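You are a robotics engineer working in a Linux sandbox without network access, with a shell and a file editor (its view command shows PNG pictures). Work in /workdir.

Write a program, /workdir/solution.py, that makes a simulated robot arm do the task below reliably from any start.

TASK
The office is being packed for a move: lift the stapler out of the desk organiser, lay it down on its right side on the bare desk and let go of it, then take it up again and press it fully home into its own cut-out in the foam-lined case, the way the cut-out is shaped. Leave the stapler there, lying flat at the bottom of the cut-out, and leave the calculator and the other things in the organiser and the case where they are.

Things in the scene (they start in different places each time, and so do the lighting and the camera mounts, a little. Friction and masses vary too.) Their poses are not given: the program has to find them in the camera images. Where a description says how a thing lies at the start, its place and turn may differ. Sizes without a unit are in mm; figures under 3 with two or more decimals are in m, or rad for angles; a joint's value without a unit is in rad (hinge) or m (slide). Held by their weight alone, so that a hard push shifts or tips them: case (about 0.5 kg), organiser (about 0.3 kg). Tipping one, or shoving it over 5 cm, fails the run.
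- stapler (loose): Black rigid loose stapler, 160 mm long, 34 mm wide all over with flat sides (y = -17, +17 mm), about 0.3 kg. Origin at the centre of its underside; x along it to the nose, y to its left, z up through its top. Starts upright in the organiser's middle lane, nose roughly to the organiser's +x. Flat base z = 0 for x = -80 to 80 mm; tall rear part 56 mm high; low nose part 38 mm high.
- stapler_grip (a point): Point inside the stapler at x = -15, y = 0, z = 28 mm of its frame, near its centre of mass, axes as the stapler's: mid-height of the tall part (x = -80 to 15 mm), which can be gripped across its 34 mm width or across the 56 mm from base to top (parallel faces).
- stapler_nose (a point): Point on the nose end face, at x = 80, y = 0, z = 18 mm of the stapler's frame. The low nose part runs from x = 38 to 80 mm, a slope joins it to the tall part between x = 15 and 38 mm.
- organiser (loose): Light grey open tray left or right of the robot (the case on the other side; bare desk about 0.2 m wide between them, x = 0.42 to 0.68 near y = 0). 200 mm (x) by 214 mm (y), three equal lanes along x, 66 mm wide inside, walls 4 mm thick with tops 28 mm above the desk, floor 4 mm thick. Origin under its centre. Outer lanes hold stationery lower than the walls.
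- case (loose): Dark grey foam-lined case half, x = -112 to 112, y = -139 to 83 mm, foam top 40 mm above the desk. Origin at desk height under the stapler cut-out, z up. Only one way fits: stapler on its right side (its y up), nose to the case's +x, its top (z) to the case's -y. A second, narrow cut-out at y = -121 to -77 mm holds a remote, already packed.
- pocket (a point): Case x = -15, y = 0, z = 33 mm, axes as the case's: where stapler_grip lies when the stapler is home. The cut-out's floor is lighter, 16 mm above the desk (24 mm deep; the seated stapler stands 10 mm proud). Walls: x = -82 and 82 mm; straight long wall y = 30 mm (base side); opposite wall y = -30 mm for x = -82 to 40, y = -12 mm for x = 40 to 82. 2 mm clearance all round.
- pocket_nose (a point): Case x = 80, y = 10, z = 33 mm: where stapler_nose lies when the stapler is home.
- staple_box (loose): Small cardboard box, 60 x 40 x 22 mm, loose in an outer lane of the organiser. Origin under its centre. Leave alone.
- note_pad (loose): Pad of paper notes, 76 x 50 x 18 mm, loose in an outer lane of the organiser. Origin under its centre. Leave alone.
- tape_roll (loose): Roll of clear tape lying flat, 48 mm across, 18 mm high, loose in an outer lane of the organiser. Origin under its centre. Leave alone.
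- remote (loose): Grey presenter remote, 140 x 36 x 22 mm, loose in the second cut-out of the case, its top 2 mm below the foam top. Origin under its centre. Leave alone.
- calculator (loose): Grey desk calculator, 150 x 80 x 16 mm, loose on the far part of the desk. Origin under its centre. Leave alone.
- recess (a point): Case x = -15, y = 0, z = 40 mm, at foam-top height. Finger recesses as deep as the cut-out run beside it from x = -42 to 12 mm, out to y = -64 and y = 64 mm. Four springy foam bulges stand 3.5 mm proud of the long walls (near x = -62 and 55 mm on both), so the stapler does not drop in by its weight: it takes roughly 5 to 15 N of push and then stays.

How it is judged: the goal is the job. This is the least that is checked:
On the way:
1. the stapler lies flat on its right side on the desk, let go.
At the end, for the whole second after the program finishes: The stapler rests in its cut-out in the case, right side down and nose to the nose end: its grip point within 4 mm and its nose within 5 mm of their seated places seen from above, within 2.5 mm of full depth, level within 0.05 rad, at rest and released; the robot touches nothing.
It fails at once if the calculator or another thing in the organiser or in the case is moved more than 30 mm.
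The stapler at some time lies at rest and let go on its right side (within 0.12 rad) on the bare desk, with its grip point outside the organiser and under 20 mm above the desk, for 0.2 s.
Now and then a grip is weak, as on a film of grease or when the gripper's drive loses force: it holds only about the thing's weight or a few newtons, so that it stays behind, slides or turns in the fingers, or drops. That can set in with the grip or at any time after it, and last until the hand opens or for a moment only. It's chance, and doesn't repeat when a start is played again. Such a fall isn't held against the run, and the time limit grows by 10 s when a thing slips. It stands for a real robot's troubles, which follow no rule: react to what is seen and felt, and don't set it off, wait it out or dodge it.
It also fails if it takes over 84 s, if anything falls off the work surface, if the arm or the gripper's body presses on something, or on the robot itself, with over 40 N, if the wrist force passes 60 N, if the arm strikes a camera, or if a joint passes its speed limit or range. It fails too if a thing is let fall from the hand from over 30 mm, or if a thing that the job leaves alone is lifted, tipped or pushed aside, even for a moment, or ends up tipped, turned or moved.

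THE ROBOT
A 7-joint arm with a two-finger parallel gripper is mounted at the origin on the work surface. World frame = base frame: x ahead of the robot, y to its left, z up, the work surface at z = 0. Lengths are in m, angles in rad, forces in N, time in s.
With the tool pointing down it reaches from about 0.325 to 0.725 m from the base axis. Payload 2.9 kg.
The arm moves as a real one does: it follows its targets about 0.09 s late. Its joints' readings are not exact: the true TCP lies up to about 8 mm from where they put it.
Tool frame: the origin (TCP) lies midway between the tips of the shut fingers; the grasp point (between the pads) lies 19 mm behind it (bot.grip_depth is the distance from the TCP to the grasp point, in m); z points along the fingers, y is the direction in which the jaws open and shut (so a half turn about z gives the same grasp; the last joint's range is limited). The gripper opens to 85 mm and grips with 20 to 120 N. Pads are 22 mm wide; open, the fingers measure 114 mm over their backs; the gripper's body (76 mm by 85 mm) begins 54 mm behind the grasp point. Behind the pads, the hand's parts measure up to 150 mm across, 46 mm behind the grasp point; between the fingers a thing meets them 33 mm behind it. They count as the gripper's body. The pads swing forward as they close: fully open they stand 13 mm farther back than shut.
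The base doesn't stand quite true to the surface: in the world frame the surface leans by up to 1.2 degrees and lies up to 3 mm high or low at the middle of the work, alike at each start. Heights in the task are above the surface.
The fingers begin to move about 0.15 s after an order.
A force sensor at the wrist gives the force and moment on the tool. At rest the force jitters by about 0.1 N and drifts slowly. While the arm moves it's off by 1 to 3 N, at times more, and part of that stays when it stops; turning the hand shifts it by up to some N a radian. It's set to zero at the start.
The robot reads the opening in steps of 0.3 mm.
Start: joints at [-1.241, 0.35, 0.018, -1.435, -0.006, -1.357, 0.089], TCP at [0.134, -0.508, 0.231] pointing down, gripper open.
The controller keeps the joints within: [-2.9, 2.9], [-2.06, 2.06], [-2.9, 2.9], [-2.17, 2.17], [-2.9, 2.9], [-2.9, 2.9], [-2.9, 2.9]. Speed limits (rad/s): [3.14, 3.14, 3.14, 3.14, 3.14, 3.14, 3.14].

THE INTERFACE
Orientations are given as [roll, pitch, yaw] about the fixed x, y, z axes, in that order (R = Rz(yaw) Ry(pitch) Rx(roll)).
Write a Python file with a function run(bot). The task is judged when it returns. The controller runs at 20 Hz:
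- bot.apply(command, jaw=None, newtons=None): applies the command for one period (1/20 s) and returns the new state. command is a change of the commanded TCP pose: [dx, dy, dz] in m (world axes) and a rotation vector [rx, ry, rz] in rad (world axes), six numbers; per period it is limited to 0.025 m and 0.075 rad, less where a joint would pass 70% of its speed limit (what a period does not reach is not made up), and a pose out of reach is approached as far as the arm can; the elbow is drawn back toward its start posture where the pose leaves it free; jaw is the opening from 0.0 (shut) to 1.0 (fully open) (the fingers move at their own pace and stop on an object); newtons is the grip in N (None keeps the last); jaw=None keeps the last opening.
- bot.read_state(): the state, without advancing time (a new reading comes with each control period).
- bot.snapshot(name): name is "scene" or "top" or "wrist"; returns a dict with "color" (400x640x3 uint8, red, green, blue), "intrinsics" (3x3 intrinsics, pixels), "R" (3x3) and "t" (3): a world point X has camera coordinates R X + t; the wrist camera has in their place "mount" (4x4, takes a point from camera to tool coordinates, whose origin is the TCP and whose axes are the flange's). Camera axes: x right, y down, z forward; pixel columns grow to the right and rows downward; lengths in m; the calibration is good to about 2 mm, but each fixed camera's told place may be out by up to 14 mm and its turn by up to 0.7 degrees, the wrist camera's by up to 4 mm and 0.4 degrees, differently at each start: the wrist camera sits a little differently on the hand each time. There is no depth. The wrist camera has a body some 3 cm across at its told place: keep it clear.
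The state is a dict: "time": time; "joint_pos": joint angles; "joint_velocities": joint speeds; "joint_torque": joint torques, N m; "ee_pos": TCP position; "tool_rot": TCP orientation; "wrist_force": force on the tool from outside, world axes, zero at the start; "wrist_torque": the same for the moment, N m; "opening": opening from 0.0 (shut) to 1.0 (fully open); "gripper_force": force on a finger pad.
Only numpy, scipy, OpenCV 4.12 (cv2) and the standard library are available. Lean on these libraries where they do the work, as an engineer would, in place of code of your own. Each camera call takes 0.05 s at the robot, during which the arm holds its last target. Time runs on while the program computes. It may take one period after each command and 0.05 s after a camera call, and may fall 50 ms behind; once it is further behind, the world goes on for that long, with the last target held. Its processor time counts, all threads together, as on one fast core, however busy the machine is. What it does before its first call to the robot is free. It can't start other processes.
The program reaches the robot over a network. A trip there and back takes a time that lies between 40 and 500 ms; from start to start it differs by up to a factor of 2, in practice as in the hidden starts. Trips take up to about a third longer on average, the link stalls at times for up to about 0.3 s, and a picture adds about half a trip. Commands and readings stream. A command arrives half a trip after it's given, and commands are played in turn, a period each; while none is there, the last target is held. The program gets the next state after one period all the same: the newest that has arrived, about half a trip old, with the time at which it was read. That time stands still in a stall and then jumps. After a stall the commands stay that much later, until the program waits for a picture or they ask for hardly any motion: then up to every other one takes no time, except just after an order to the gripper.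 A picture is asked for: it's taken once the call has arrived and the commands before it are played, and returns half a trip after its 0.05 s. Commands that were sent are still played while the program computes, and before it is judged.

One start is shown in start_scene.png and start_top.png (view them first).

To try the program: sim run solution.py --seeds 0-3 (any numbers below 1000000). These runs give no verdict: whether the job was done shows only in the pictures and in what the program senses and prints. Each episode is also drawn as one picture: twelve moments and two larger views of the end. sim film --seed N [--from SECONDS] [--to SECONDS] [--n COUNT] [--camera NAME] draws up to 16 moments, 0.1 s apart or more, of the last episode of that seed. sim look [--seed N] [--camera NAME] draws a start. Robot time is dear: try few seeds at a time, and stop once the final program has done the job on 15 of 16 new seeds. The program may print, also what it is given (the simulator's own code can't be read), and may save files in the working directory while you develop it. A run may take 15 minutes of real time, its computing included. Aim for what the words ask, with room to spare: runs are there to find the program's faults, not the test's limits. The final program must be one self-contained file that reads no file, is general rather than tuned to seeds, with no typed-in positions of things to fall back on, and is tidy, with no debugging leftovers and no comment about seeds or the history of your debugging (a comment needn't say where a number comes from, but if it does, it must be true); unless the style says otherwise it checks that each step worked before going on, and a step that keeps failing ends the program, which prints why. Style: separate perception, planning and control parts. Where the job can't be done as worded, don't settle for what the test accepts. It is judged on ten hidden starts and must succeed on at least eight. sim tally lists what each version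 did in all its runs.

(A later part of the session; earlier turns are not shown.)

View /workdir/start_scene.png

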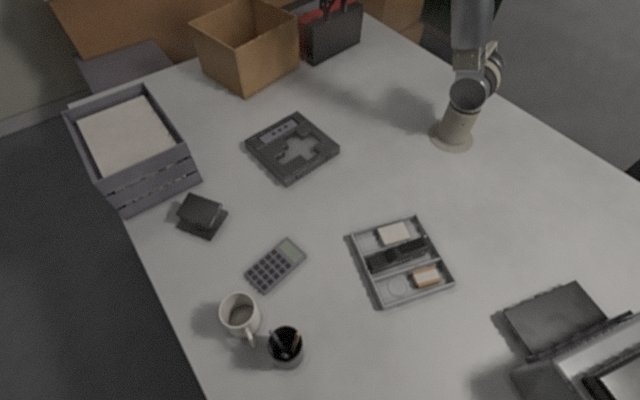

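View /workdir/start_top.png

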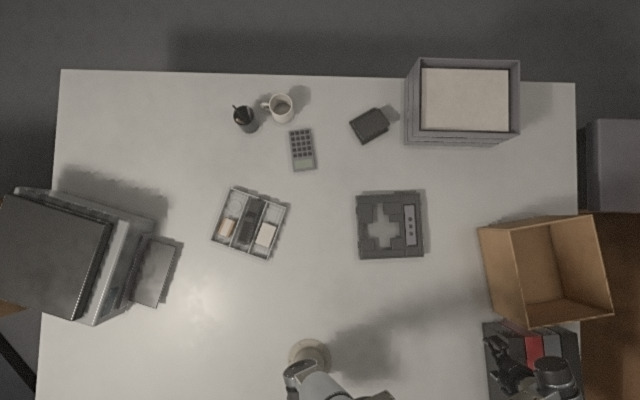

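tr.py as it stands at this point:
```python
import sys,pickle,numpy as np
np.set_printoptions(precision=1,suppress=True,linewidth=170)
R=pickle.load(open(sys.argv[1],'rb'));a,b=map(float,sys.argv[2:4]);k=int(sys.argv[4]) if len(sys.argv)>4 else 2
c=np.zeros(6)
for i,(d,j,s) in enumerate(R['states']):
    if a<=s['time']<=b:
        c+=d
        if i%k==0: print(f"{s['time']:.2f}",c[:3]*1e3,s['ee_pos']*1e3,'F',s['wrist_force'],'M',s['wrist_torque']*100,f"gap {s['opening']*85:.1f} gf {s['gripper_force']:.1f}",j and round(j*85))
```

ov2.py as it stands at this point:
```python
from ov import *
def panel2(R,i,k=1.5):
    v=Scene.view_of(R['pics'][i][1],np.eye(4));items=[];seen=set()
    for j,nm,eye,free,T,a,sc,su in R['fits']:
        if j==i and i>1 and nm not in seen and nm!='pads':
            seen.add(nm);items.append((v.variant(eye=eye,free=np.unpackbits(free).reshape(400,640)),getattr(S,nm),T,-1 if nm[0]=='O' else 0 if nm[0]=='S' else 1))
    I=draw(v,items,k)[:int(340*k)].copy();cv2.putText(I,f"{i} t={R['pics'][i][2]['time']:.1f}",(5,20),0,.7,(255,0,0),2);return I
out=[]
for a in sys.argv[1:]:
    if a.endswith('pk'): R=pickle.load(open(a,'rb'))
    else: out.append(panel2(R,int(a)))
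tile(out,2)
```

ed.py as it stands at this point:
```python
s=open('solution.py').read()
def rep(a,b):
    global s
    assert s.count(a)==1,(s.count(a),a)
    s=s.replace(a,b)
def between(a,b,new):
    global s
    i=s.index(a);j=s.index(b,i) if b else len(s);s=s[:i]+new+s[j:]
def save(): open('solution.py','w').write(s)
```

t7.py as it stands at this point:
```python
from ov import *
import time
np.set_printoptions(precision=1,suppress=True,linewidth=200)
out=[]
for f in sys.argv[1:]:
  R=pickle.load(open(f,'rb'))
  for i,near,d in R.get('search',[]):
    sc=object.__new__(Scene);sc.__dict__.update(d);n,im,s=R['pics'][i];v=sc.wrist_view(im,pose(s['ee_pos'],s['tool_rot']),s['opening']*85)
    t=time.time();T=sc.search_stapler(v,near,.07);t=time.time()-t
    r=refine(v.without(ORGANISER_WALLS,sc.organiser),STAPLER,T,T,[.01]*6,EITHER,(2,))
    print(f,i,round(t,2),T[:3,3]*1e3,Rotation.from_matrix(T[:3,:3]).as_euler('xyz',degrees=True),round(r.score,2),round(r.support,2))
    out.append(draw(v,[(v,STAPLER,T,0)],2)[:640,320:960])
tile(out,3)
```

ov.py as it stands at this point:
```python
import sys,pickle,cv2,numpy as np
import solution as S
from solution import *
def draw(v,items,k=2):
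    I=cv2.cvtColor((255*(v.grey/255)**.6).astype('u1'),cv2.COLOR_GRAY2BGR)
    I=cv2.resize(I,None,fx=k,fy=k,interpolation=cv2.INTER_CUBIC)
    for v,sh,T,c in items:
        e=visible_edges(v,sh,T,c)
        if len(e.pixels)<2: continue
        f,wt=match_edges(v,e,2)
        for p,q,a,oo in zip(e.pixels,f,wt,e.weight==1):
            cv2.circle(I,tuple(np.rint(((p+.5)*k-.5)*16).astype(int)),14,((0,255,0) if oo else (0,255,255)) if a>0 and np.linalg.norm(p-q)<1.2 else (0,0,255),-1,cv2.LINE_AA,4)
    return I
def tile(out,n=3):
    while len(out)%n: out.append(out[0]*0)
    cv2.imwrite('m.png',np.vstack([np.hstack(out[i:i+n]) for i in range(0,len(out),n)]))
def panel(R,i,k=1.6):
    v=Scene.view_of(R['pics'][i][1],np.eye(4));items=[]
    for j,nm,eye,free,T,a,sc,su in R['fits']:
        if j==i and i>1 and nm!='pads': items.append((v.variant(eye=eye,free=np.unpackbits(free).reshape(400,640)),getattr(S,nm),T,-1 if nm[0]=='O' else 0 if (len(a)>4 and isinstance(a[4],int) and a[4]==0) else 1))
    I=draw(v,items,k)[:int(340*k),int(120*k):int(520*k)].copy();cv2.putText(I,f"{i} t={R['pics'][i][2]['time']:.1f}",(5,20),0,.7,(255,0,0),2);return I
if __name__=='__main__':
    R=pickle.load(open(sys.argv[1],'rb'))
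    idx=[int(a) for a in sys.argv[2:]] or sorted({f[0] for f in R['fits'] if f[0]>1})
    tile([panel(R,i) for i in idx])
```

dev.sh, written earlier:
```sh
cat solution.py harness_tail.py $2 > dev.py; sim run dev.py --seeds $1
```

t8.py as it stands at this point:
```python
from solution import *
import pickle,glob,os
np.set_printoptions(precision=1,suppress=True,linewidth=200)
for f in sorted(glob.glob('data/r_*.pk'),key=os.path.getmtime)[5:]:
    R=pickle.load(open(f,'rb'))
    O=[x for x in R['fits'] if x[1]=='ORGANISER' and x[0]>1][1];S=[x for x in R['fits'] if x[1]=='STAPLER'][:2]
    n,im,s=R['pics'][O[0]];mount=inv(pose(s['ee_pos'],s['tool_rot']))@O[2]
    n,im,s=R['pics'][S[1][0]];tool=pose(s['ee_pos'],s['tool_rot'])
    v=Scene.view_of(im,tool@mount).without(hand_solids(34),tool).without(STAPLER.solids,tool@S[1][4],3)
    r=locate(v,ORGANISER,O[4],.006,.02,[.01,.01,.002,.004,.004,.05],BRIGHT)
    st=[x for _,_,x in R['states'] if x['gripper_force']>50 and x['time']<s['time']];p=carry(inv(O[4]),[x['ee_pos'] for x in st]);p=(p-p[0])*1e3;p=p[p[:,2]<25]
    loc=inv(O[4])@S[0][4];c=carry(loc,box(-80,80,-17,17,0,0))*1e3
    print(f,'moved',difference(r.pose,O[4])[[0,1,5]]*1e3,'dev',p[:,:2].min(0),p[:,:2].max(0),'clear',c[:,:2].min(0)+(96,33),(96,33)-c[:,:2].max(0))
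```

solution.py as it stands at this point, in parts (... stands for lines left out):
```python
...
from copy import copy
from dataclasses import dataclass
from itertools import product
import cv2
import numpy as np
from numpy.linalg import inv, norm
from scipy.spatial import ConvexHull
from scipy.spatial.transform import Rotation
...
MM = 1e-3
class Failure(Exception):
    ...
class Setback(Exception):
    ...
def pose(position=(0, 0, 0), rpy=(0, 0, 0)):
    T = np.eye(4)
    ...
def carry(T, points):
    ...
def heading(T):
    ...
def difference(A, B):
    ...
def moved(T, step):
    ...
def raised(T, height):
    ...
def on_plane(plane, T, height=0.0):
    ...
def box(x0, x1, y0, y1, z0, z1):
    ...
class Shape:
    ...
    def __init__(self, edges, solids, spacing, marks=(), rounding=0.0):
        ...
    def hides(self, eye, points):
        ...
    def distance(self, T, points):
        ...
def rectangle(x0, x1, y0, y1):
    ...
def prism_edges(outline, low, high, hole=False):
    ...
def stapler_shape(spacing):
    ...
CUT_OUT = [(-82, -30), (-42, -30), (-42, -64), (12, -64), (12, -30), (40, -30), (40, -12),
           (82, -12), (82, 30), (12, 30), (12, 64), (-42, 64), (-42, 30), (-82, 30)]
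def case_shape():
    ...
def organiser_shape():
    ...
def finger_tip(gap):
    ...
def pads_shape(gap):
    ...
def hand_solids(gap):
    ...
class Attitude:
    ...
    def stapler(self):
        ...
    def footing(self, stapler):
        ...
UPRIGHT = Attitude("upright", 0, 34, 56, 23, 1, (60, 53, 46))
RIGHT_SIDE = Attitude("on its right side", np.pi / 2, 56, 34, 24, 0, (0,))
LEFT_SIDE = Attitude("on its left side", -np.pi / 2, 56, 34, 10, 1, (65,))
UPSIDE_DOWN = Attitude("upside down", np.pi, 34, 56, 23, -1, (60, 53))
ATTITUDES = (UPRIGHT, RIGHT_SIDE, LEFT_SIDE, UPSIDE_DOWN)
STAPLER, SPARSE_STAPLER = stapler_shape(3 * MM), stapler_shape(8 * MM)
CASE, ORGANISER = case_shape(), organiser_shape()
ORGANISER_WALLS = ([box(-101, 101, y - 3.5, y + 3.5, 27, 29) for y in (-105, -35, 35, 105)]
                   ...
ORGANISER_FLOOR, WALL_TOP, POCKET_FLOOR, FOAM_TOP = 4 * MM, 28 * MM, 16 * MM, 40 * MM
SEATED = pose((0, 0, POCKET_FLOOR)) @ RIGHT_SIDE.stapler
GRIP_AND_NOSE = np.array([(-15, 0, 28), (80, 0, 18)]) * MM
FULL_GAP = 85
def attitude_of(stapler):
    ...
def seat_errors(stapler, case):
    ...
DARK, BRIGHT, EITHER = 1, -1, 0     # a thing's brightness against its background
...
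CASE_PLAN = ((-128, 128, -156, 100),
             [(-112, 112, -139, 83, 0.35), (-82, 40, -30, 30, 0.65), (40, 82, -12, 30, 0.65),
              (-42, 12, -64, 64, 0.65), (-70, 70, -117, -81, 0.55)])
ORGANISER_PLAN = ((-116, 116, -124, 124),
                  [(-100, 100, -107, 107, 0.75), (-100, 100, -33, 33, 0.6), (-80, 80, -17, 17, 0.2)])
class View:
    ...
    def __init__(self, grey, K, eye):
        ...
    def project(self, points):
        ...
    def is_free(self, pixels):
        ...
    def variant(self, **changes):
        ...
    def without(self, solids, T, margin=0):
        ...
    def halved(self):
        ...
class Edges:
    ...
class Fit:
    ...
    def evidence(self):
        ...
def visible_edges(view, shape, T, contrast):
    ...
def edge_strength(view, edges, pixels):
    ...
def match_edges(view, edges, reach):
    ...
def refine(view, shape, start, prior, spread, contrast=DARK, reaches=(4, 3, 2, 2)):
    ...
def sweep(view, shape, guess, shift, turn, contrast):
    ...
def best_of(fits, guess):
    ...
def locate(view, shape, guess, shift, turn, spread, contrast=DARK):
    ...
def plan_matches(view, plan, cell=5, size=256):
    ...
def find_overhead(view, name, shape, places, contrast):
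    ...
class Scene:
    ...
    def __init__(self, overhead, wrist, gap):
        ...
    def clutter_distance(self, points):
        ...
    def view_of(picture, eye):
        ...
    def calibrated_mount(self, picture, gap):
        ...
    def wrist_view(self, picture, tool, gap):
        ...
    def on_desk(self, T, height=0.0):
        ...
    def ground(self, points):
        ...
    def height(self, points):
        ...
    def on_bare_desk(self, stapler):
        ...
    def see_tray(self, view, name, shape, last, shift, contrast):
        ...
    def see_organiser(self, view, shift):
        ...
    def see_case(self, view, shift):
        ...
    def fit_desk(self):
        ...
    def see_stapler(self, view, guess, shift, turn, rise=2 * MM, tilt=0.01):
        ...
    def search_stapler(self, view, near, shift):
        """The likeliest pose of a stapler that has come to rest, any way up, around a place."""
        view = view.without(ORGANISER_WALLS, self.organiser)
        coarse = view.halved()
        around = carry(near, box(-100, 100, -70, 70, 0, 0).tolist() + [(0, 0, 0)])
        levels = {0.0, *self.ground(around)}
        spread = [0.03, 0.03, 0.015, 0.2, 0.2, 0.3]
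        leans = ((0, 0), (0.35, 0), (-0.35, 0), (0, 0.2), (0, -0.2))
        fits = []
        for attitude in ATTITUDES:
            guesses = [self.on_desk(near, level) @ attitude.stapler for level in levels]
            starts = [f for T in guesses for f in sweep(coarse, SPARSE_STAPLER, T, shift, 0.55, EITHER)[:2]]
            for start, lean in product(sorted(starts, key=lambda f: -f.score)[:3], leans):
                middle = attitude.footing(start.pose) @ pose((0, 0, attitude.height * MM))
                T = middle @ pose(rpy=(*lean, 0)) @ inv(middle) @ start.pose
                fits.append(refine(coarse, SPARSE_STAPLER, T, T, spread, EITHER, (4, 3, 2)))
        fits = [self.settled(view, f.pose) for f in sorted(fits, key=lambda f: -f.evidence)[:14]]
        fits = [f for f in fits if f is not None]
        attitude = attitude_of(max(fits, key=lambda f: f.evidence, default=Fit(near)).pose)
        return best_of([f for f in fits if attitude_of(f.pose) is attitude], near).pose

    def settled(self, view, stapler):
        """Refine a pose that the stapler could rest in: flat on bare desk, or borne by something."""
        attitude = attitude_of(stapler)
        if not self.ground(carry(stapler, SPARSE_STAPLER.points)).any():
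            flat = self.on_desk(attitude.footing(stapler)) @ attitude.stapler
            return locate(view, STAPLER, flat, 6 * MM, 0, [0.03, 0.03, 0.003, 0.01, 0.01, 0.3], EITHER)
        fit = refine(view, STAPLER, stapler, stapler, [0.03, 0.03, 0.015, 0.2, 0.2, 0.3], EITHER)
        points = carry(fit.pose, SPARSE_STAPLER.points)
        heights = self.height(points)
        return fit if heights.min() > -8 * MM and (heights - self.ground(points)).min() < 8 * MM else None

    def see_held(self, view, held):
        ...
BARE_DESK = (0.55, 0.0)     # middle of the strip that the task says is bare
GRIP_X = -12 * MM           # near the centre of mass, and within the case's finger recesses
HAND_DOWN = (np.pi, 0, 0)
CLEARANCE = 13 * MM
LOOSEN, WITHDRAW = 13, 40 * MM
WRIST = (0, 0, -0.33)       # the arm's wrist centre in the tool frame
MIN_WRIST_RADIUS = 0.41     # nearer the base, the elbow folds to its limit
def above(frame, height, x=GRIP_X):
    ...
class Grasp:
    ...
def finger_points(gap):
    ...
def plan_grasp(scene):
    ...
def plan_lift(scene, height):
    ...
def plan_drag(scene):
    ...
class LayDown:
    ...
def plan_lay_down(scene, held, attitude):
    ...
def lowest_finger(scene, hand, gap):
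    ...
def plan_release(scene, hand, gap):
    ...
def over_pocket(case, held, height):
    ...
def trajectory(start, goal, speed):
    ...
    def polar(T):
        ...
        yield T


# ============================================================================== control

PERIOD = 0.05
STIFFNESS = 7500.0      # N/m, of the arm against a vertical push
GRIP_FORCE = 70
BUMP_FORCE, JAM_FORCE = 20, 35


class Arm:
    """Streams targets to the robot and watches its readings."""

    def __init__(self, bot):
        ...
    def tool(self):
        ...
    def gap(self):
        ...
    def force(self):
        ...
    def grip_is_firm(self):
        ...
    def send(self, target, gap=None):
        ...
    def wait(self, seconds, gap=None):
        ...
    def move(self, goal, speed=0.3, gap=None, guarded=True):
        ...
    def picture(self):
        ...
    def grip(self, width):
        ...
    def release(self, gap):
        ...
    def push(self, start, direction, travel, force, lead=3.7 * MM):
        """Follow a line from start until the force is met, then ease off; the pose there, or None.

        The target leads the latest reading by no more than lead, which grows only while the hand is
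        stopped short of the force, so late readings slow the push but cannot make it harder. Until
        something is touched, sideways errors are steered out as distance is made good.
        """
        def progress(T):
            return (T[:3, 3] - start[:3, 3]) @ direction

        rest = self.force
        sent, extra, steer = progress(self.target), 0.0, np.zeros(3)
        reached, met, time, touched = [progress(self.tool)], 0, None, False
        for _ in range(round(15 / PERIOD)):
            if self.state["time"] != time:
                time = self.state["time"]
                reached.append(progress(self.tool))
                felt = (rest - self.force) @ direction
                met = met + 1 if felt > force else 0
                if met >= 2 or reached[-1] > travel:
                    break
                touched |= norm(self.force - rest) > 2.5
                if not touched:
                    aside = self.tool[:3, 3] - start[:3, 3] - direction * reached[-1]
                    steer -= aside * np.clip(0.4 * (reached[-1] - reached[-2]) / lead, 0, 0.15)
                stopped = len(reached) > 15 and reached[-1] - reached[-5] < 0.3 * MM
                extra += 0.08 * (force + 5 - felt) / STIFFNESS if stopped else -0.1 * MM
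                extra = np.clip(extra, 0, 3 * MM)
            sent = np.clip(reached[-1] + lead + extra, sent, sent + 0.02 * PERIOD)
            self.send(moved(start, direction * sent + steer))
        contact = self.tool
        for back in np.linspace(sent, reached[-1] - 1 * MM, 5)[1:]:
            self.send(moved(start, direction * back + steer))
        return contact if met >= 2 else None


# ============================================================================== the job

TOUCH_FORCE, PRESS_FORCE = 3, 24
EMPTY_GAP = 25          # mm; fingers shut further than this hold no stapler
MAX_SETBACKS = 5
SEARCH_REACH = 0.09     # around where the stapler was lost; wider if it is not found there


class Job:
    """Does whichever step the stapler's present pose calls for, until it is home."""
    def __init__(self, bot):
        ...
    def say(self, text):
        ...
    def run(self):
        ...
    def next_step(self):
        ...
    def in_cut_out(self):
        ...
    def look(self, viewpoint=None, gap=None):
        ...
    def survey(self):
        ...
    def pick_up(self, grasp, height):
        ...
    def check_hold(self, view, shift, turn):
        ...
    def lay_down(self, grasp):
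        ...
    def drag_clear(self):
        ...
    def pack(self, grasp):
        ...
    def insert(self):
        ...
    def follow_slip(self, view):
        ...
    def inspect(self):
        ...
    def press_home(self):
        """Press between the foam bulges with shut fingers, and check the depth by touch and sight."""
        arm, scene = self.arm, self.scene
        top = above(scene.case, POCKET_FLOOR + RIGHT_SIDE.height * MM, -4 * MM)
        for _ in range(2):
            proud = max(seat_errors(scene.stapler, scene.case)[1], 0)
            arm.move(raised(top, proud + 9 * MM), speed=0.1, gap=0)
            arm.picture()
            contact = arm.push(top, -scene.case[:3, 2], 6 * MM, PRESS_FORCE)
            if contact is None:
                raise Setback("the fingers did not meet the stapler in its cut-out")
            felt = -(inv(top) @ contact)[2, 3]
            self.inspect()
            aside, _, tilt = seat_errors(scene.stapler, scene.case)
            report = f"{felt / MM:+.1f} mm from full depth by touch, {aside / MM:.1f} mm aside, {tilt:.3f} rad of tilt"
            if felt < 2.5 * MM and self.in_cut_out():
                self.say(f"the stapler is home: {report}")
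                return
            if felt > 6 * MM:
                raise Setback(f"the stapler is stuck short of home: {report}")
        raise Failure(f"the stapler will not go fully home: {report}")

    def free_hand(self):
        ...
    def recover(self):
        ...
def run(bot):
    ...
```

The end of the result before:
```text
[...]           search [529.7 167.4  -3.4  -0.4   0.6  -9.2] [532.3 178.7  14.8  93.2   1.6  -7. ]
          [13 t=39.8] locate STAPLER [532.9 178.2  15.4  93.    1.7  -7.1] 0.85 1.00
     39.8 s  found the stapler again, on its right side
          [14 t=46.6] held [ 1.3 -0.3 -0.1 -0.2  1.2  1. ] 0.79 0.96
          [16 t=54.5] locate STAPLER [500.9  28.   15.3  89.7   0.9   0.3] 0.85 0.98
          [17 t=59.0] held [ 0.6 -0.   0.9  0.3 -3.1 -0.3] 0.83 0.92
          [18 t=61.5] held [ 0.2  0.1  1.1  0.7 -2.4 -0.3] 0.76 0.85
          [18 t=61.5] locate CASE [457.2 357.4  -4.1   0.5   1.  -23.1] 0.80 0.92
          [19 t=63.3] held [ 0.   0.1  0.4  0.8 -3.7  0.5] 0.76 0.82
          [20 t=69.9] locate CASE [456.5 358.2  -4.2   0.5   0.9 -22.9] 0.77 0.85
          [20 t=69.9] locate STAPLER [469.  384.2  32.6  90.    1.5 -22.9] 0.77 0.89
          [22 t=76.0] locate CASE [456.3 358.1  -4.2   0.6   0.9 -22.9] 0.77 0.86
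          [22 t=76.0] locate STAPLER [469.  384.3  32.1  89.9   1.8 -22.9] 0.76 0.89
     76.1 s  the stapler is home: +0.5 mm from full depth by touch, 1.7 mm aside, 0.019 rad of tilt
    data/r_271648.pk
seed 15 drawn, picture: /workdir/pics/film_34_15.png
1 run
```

```bash
cd /workdir; python3 tr.py data/r_270108.pk 39.5 47 5; python3 tr.py data/r_270108.pk 54.5 56 8; python3 ov2.py data/r_270108.pk 14 17 18 20
```

View /workdir/m.png

```text
39.74 [ 0.3 -0.  -0.6] [ 470.3 -385.1   75.4] F [0.4 0.3 0.4] M [ 0.8 -1.7 -0.6] gap 0.0 gf 0.0 None
40.28 [ 0.4 -0.2 -1.6] [ 470.6 -384.9   75.3] F [0.3 0.  0.4] M [ 0.6 -2.  -0.3] gap 0.0 gf 0.0 None
40.52 [ 0.3 -0.1 -5.8] [ 471.7 -385.4   73.3] F [0.6 0.  0.4] M [ 0.9 -1.7  0.1] gap 0.0 gf 0.0 None
40.78 [-0.1  0.1 -8.2] [ 472.3 -386.1   70.5] F [0.5 0.2 0.5] M [-0.2 -0.6 -0.2] gap 0.0 gf 0.0 None
41.03 [ -0.5   0.3 -12. ] [ 470.7 -384.8   66.5] F [0.2 0.3 0.3] M [ 1.7 -1.9  0.1] gap 0.0 gf 0.0 None
41.28 [ -0.5   0.2 -15.4] [ 470.4 -384.8   64.1] F [-1.6  2.1 11.6] M [34.2 45.3 -0.5] gap 0.0 gf 5.5 None
41.53 [ -0.5   0.2 -17. ] [ 470.4 -386.3   62.2] F [-1.2 -0.6  8.1] M [-14.9  25.9  -0.3] gap -0.0 gf 3.8 None
41.78 [ -0.5   0.2 -18.4] [ 470.1 -387.8   60.8] F [-0.5 -1.2  8.1] M [-20.   16.2  -0.4] gap -0.0 gf 4.1 None
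42.03 [ -0.5   0.2 -19.4] [ 469.9 -388.6   59.9] F [-0.2 -1.6  9.1] M [-27.5  13.    0.5] gap -0.0 gf 4.5 None
42.28 [ -0.5   0.2 -20.1] [ 469.8 -389.2   59.3] F [-0.3 -1.5  9.8] M [-27.5  13.8  -0.4] gap -0.0 gf 4.8 None
42.52 [ -0.5   0.2 -20.6] [ 469.8 -389.5   58.9] F [-0.3 -1.5 10.1] M [-27.   12.8  -0.3] gap -0.0 gf 5.0 None
42.78 [ -0.5   0.3 -21.5] [ 469.8 -389.8   58.6] F [-0.4 -1.4 10.7] M [-25.6  13.6  -0.2] gap -0.0 gf 5.2 None
43.03 [ -0.5   0.3 -22.2] [ 469.7 -390.1   57.9] F [-0.4 -0.9 13.2] M [-16.9  14.1  -0.2] gap -0.0 gf 6.4 None
43.28 [ -0.5   0.3 -22.5] [ 469.7 -390.1   57.9] F [-0.3 -0.9 13.4] M [-16.2  14.5  -0.8] gap -0.0 gf 6.6 None
43.53 [ -0.6   0.3 -23.3] [ 469.7 -390.1   57.8] F [-0.2 -0.9 14.1] M [-15.6  14.4  -0.9] gap -0.0 gf 6.8 None
43.78 [ -0.6   0.3 -24.1] [ 469.6 -390.4   57.2] F [-1.   0.  17.3] M [ 3.7 23.  -0.7] gap -0.0 gf 8.3 None
44.02 [ -0.6   0.3 -24.4] [ 469.6 -390.4   57.1] F [-0.8  0.4 17.9] M [ 8.6 24.2 -0.2] gap -0.0 gf 8.4 None
44.28 [ -0.6   0.3 -25.3] [ 469.7 -390.4   56.8] F [-0.6  0.5 19.2] M [13.7 21.5 -0.5] gap -0.0 gf 9.1 None
44.53 [ -0.6   0.3 -25.6] [ 469.8 -390.5   56.3] F [-1.   1.4 21.5] M [24.3 27.8 -0.9] gap -0.0 gf 10.1 None
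44.62 [ -0.6   0.3 -25.9] [ 469.8 -390.5   56.2] F [-0.9  1.3 21.1] M [24.8 23.8 -0.3] gap -0.0 gf 9.8 None
45.03 [ -0.6   0.3 -26.2] [ 469.8 -390.4   56.2] F [-1.   1.4 22.2] M [31.3 29.1 -0.9] gap -0.0 gf 10.4 None
45.28 [ -0.6   0.3 -26.4] [ 469.9 -390.4   56.1] F [-1.2  1.7 22.3] M [35.6 31.1 -0.5] gap -0.0 gf 10.6 None
45.52 [ -0.6   0.3 -26.6] [ 469.9 -390.4   55.9] F [-1.1  1.6 24. ] M [38.3 29.3 -0.9] gap -0.0 gf 11.2 None
45.78 [ -0.6   0.3 -26.6] [ 469.9 -390.4   55.9] F [-0.9  1.8 24.5] M [39.1 30.6 -1.1] gap -0.0 gf 11.4 None
46.03 [ -0.6   0.3 -26.6] [ 469.9 -390.5   55.9] F [-1.   1.8 24.4] M [39.  30.8 -0.9] gap -0.0 gf 11.4 None
46.28 [ -0.6   0.3 -26.6] [ 469.9 -390.5   55.9] F [-1.   1.8 24.4] M [38.9 30.7 -0.8] gap -0.0 gf 11.4 None
46.53 [ -0.6   0.3 -26.6] [ 469.9 -390.5   56. ] F [-0.8  1.7 24.6] M [38.9 30.8  0.4] gap -0.0 gf 11.4 None
46.78 [ -0.6   0.3 -26.6] [ 469.9 -390.4   56. ] F [-1.2  1.9 24.3] M [39.7 30.9 -0.8] gap -0.0 gf 11.4 None
54.58 [0. 0. 0.] [ 469.9 -390.4   55.9] F [-1.1  1.8 24.5] M [39.8 30.2 -1.9] gap -0.0 gf 11.4 None
54.98 [0. 0. 0.] [ 469.9 -390.4   55.9] F [-0.9  1.9 24.4] M [39.4 32.5 -1.5] gap -0.0 gf 11.4 None
55.38 [ 0.  -0.   5.8] [ 469.9 -390.4   55.9] F [-1.3  1.6 24.2] M [40.3 31.5 -1.3] gap -0.0 gf 11.4 None
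55.97 [ 0.1 -0.   8.1] [ 469.7 -390.2   56.1] F [ 2.1 -2.2 16.8] M [-43.8 -35.   -1.2] gap -0.0 gf 8.3 None
```

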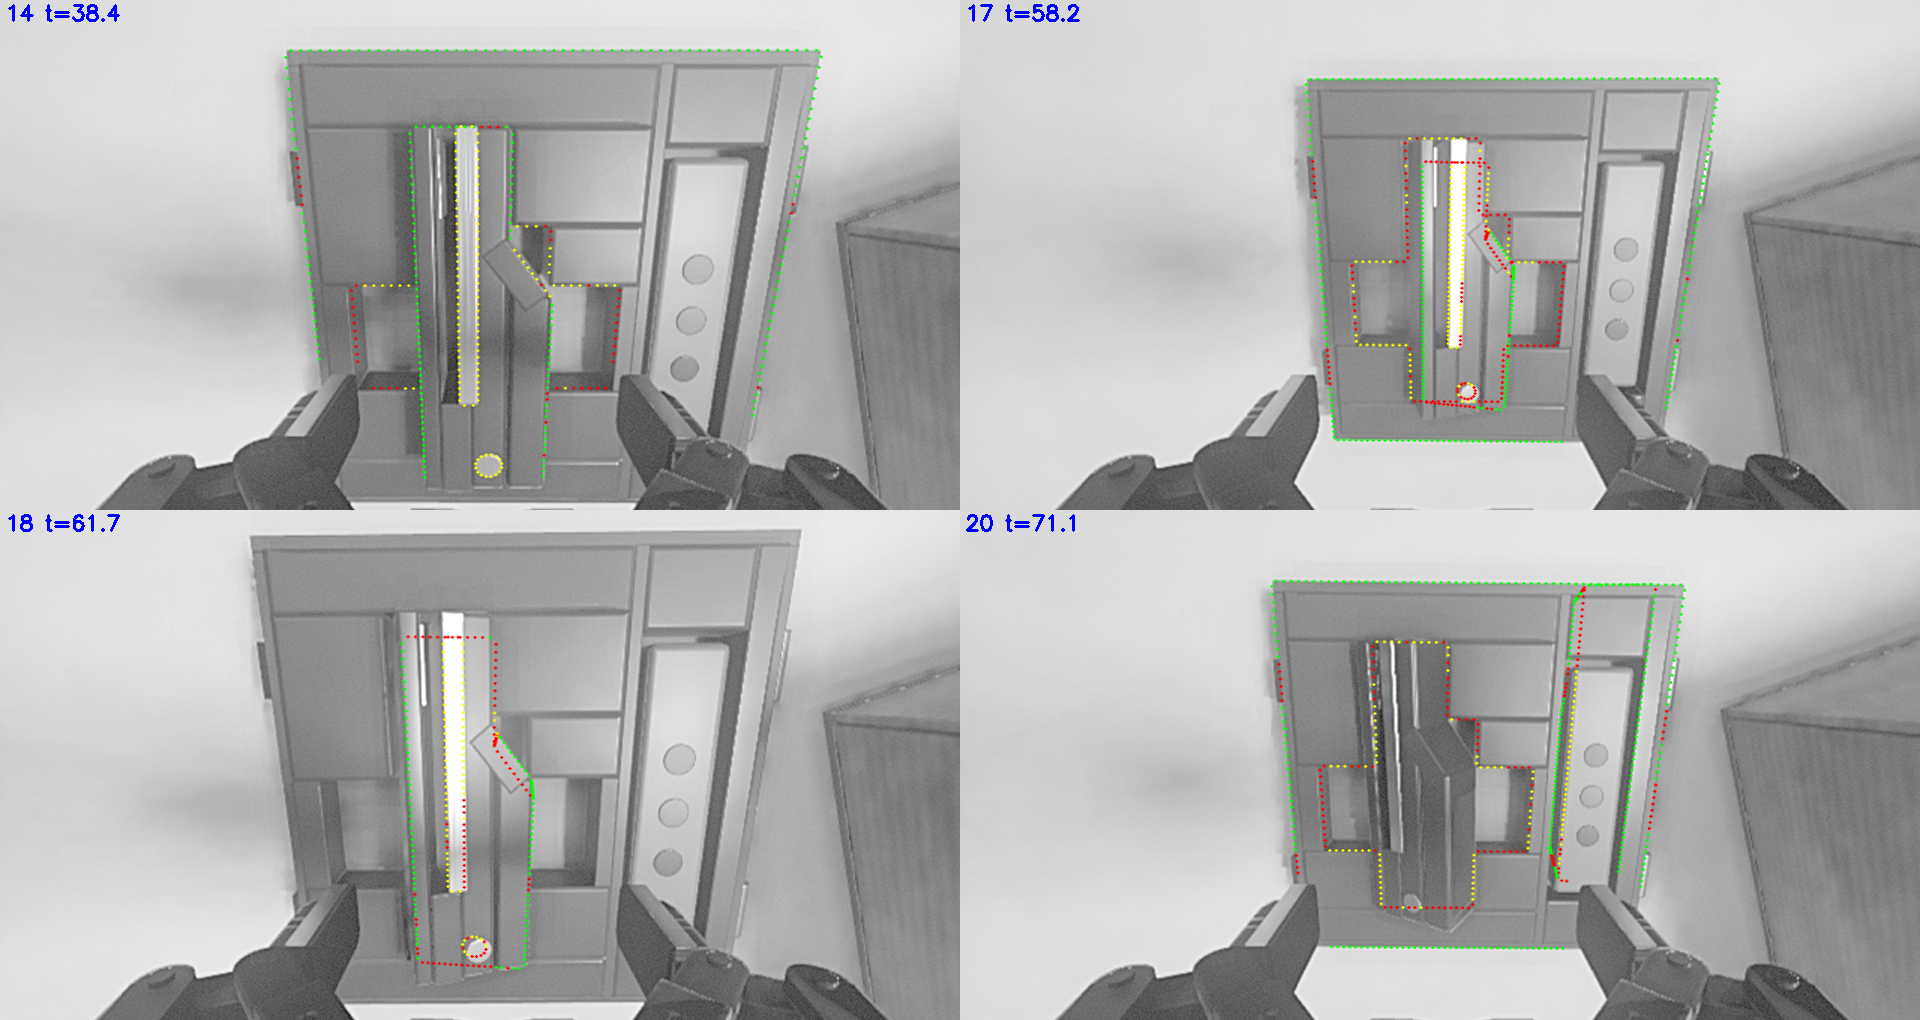

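```bash
cd /workdir; python3 - <<'E'
from ed import *
rep('''"""Press between the foam bulges with shut fingers, and check the depth by touch and sight."""''','''"""Press between the foam bulges, a finger tip near each long side, and check the depth by touch."""''')
rep("POCKET_FLOOR + RIGHT_SIDE.height * MM, -4 * MM)","POCKET_FLOOR + (RIGHT_SIDE.height + finger_tip(PRESS_GAP)) * MM, -4 * MM)")
rep("proud + 9 * MM), speed=0.1, gap=0)","proud + 9 * MM), speed=0.1, gap=PRESS_GAP)")
rep("EMPTY_GAP = 25 ","PRESS_GAP = 35          # mm; pressed at one point, the stapler rolls and wedges on the bulges\nEMPTY_GAP = 25 ")
rep('''                met = met + 1 if felt > force else 0
''','''                met = met + 1 if felt > force or extra >= MAX_EXTRA_LEAD else 0
''')
rep("np.clip(extra, 0, 3 * MM)","np.clip(extra, 0, MAX_EXTRA_LEAD)")
rep("GRIP_FORCE = 70\n","MAX_EXTRA_LEAD = 4.5 * MM\nGRIP_FORCE = 70\n")
rep("until the force is met, then ease off;","until the force is met or it stalls, then ease off;")
rep('''ease off; the pose there, or None.

        The target''','''ease off.

        Returns the pose of that contact, or None if there was none within travel. The target''')
between("        Returns the pose of that contact",'        def progress','''        Returns the pose of that contact, or None if there was none within travel. The target leads
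        the latest reading by no more than lead, which grows only while the hand is stopped short of
        the force, so late readings slow the push but cannot make it harder. Until something is
        touched, sideways errors are steered out as distance is made good.
        """
''')
between("        leans = ","        fits = [self.settled",'''        leans = ((0, 0), (0.3, 0), (-0.3, 0), (0.6, 0), (-0.6, 0), (0, 0.2), (0, -0.2))
        fits = []
        for attitude, level in product(ATTITUDES, levels):
            if level and attitude is UPSIDE_DOWN:
                continue    # its plain underside cannot be told from the lines of the trays
            guess = self.on_desk(near, level) @ attitude.stapler
            starts = sweep(coarse, SPARSE_STAPLER, guess, shift, 0.55, EITHER)[:2]
            for start, lean in product(starts, leans if level else leans[:1]):
                middle = attitude.footing(start.pose) @ pose((0, 0, attitude.height * MM))
                T = middle @ pose(rpy=(*lean, 0)) @ inv(middle) @ start.pose
                fits.append(refine(coarse, SPARSE_STAPLER, T, T, spread, EITHER, (5, 3, 2)))
''')
rep("        levels = {0.0, *self.ground(around)}\n","        levels = {0.0, *self.ground(around)}\n        levels |= {ORGANISER_FLOOR} if WALL_TOP in levels else set()\n        levels |= {(POCKET_FLOOR + FOAM_TOP) / 2} if POCKET_FLOOR in levels else set()\n")
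rep('''        heights = self.height(points)
        return fit if heights.min() > -8 * MM and (heights - self.ground(points)).min() < 8 * MM else None''','''        heights, ground = self.height(points), self.ground(points)
        floor = np.where((ground == FOAM_TOP) | (ground == POCKET_FLOOR), POCKET_FLOOR, 0)
        sunk, floating = np.quantile(heights - floor, 0.15) < -6 * MM, (heights - ground).min() > 8 * MM
        return None if sunk or floating or attitude is UPSIDE_DOWN else fit''')
rep("-f.evidence)[:14]","-f.evidence)[:20]")
save()
E
cat > t9.sh <<'E'
python3 t7.py $(python3 -c "
import glob,pickle
print(*[f for f in sorted(glob.glob('data/r_*.pk')) if pickle.load(open(f,'rb')).get('search') and '261075' not in f and '264146' not in f])"); python3 -c "
import cv2;I=cv2.imread('m.png');h=I.shape[0]//640;import numpy as np
T=[cv2.resize(I[r*640:r*640+640,c*640:c*640+640],(384,384),interpolation=cv2.INTER_AREA) for r in range(h) for c in range(3)]
import ov;ov.tile(T[:5]+T[19:24],5)"
E
sh t9.sh;  sh dev.sh 16 h6.py
```

View /workdir/m.png

```text
data/r_257200.pk 12 2.3 [ 393.8 -212.1   51.7] [ 93.8  10.4 -12.1] 0.76 0.92
data/r_257200.pk 20 2.24 [ 398.4 -219.1   43.9] [ 86.    2.5 -10.6] 0.74 0.88
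data/r_257312.pk 10 2.18 [ 534.8 -314.5   55.8] [96.2  3.8  3.7] 0.67 0.69
data/r_257312.pk 15 1.84 [ 536.9 -311.7   56.6] [107.3  10.7   4. ] 0.73 0.89
data/r_257312.pk 23 1.83 [ 535.5 -307.2   52.5] [98.7  7.4  5. ] 0.7 0.79
data/r_259805.pk 9 0.3 [498.8   0.6  13.1] [90.3  0.9  0.6] 0.87 0.99
data/r_259820.pk 15 0.31 [409.7  45.3  14.7] [ 89.1   0.7 -34.8] 0.89 0.97
data/r_261169.pk 8 1.1 [590.5 -79.8  12.5] [89.5  0.7 -8.3] 0.88 1.0
data/r_262081.pk 7 1.09 [504.8 159.3  13. ] [90.4  1.  15.1] 0.84 0.96
data/r_262854.pk 10 1.07 [530.  204.7   1.9] [-0.5  1.  27.5] 0.65 0.94
data/r_262854.pk 17 0.34 [379.4   0.2  17. ] [90.3  0.6  0.5] 0.83 0.94
data/r_265033.pk 11 0.33 [464.7 -22.5  14.2] [90.3  0.8 -9.7] 0.83 0.98
data/r_265033.pk 14 0.36 [464.7 -22.4  14.2] [90.3  0.8 -9.7] 0.84 0.97
data/r_265033.pk 19 0.36 [469.  -46.8  15.1] [ 90.    0.8 -11.6] 0.81 0.91
data/r_266810.pk 8 0.35 [497.3 -20.   -3.4] [-0.4  0.9  2.4] 0.9 0.99
data/r_266810.pk 15 0.35 [ 506.6 -138.3   14. ] [-90.3   1.   10.8] 0.88 0.97
data/r_267577.pk 12 0.89 [ 499.1 -134.4   15.1] [90.2  0.7 -1.4] 0.79 0.95
data/r_267750.pk 13 0.87 [531.2 178.4  12.9] [89.7  0.8 -7.6] 0.86 0.97
data/r_267750.pk 25 0.75 [532.4 179.   13. ] [89.7  0.8 -7.7] 0.85 0.97
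data/r_270108.pk 17 1.44 [ 477.7 -368.9   34. ] [73.5 -2.9 -7.7] 0.66 0.72
data/r_270108.pk 20 1.5 [ 478.7 -353.4   32.8] [60.9 -2.6 -8.1] 0.68 0.87
data/r_270108.pk 23 0.8 [ 488.7 -475.3   64.5] [136.7  -4.4  -9.6] 0.59 0.62
data/r_270760.pk 12 0.32 [498.5  56.8  13.2] [89.6  0.9  0.6] 0.87 0.98
data/r_271648.pk 12 0.82 [532.4 178.8  15.7] [93.6  1.1 -7. ] 0.84 0.99
seed 16: ran (47.37 s, 0.62 s of it while the program computed)
  peaks (forces smoothed over 0.04 s; joint_speed as a share of its limit): {'wrist_N': 26.01, 'joint_speed': 0.31}
  printed:
          [3 t=3.6] locate CASE [ 474.6 -384.3   -2.3    0.4    0.3   -7.3] 0.69 0.73
          [4 t=6.6] locate ORGANISER [509.5 245.2  -1.2   0.1   0.9  26.1] 0.81 1.00
          [5 t=8.3] locate ORGANISER [510.1 247.9  -1.4   0.1   0.9  26.2] 0.77 0.92
          [5 t=8.3] locate STAPLER [521.9 247.5   2.4   0.1   0.9  23.6] 0.71 0.86
          [6 t=13.3] held [-0.6  0.1  0.2 -0.3  0.1  3.5] 0.58 0.77
          [8 t=23.9] locate STAPLER [494.2   2.4  15.8  90.2   0.7   0.4] 0.85 0.97
     24.0 s  the stapler lies on its right side on the bare desk, let go
          [9 t=28.8] held [ 0.8 -0.2 -0.5 -0.1 -1.4  1.2] 0.85 0.97
          [10 t=31.3] held [ 0.1  0.  -1.3  1.   1.  -0.5] 0.80 0.94
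          [10 t=31.3] locate CASE [ 474.3 -385.6   -2.5    0.4    0.5   -7.4] 0.71 0.81
          [11 t=32.9] held [-0.4  0.1 -1.2  0.7  3.5 -0.3] 0.77 0.90
    INJECT short push
          [12 t=37.3] locate CASE [ 474.  -385.2   -2.3    0.4    0.5   -7.3] 0.70 0.81
          [12 t=37.3] locate STAPLER [ 478.4 -356.9   50.3   91.1   -0.9   -7.5] 0.75 0.97
          [14 t=46.0] locate CASE [ 474.1 -385.3   -2.3    0.5    0.5   -7.3] 0.71 0.80
          [14 t=46.0] locate STAPLER [ 478.7 -357.3   33.7   90.3    0.6   -7.4] 0.76 0.89
     46.0 s  the stapler is home: +0.8 mm from full depth by touch, 1.0 mm aside, 0.004 rad of tilt
    data/r_272851.pk
seed 16 drawn, picture: /workdir/pics/film_35_16.png
1 run
```

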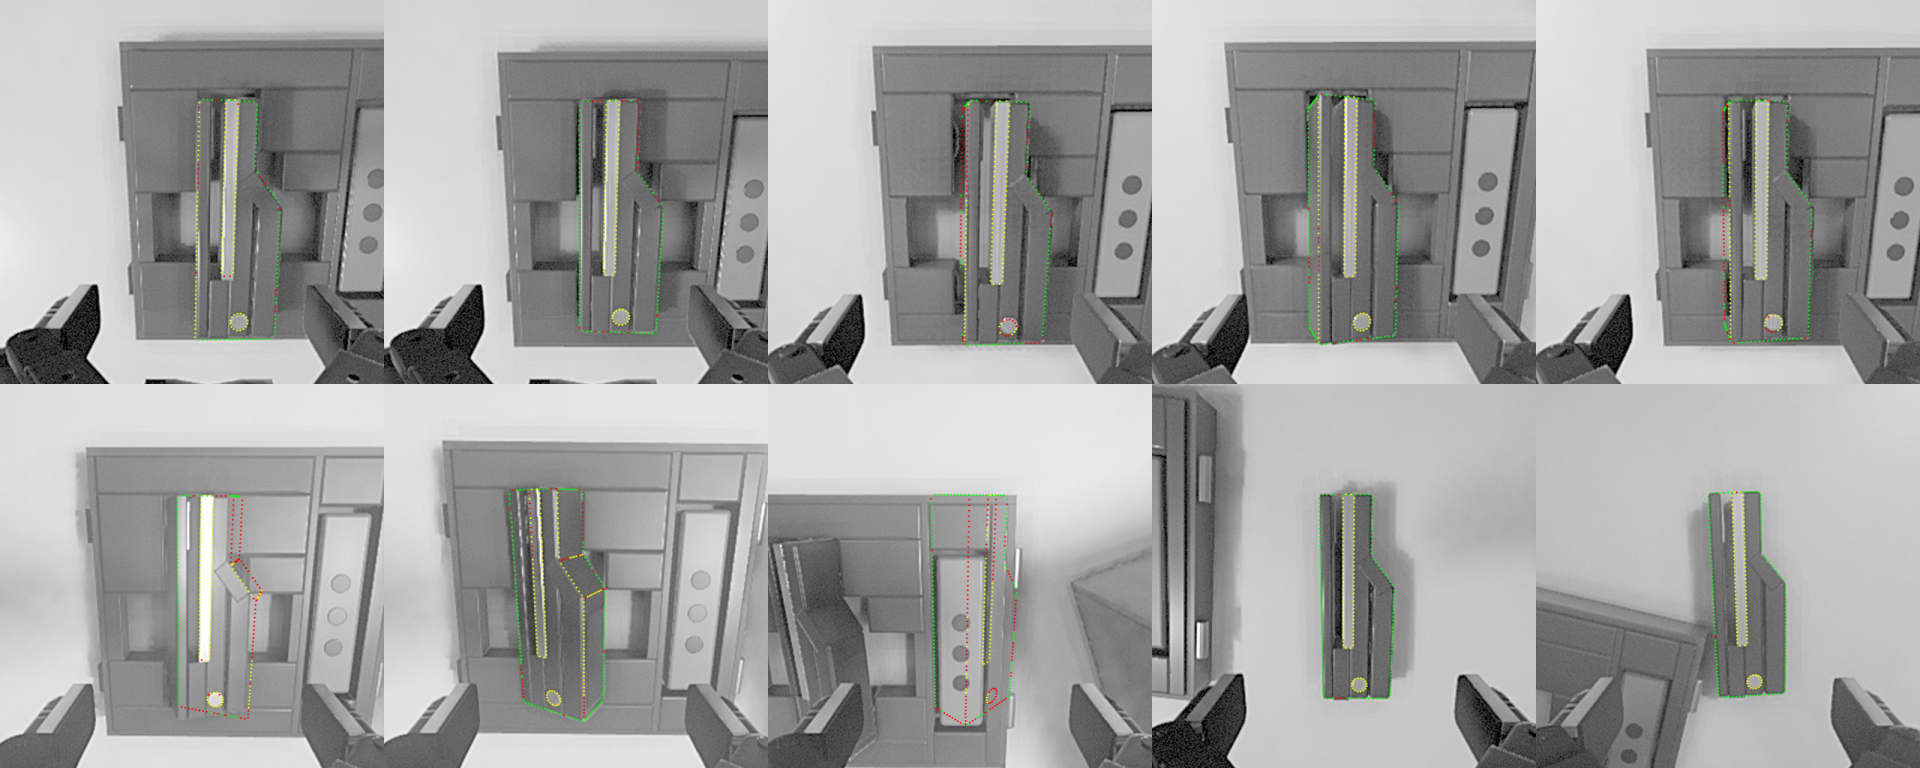

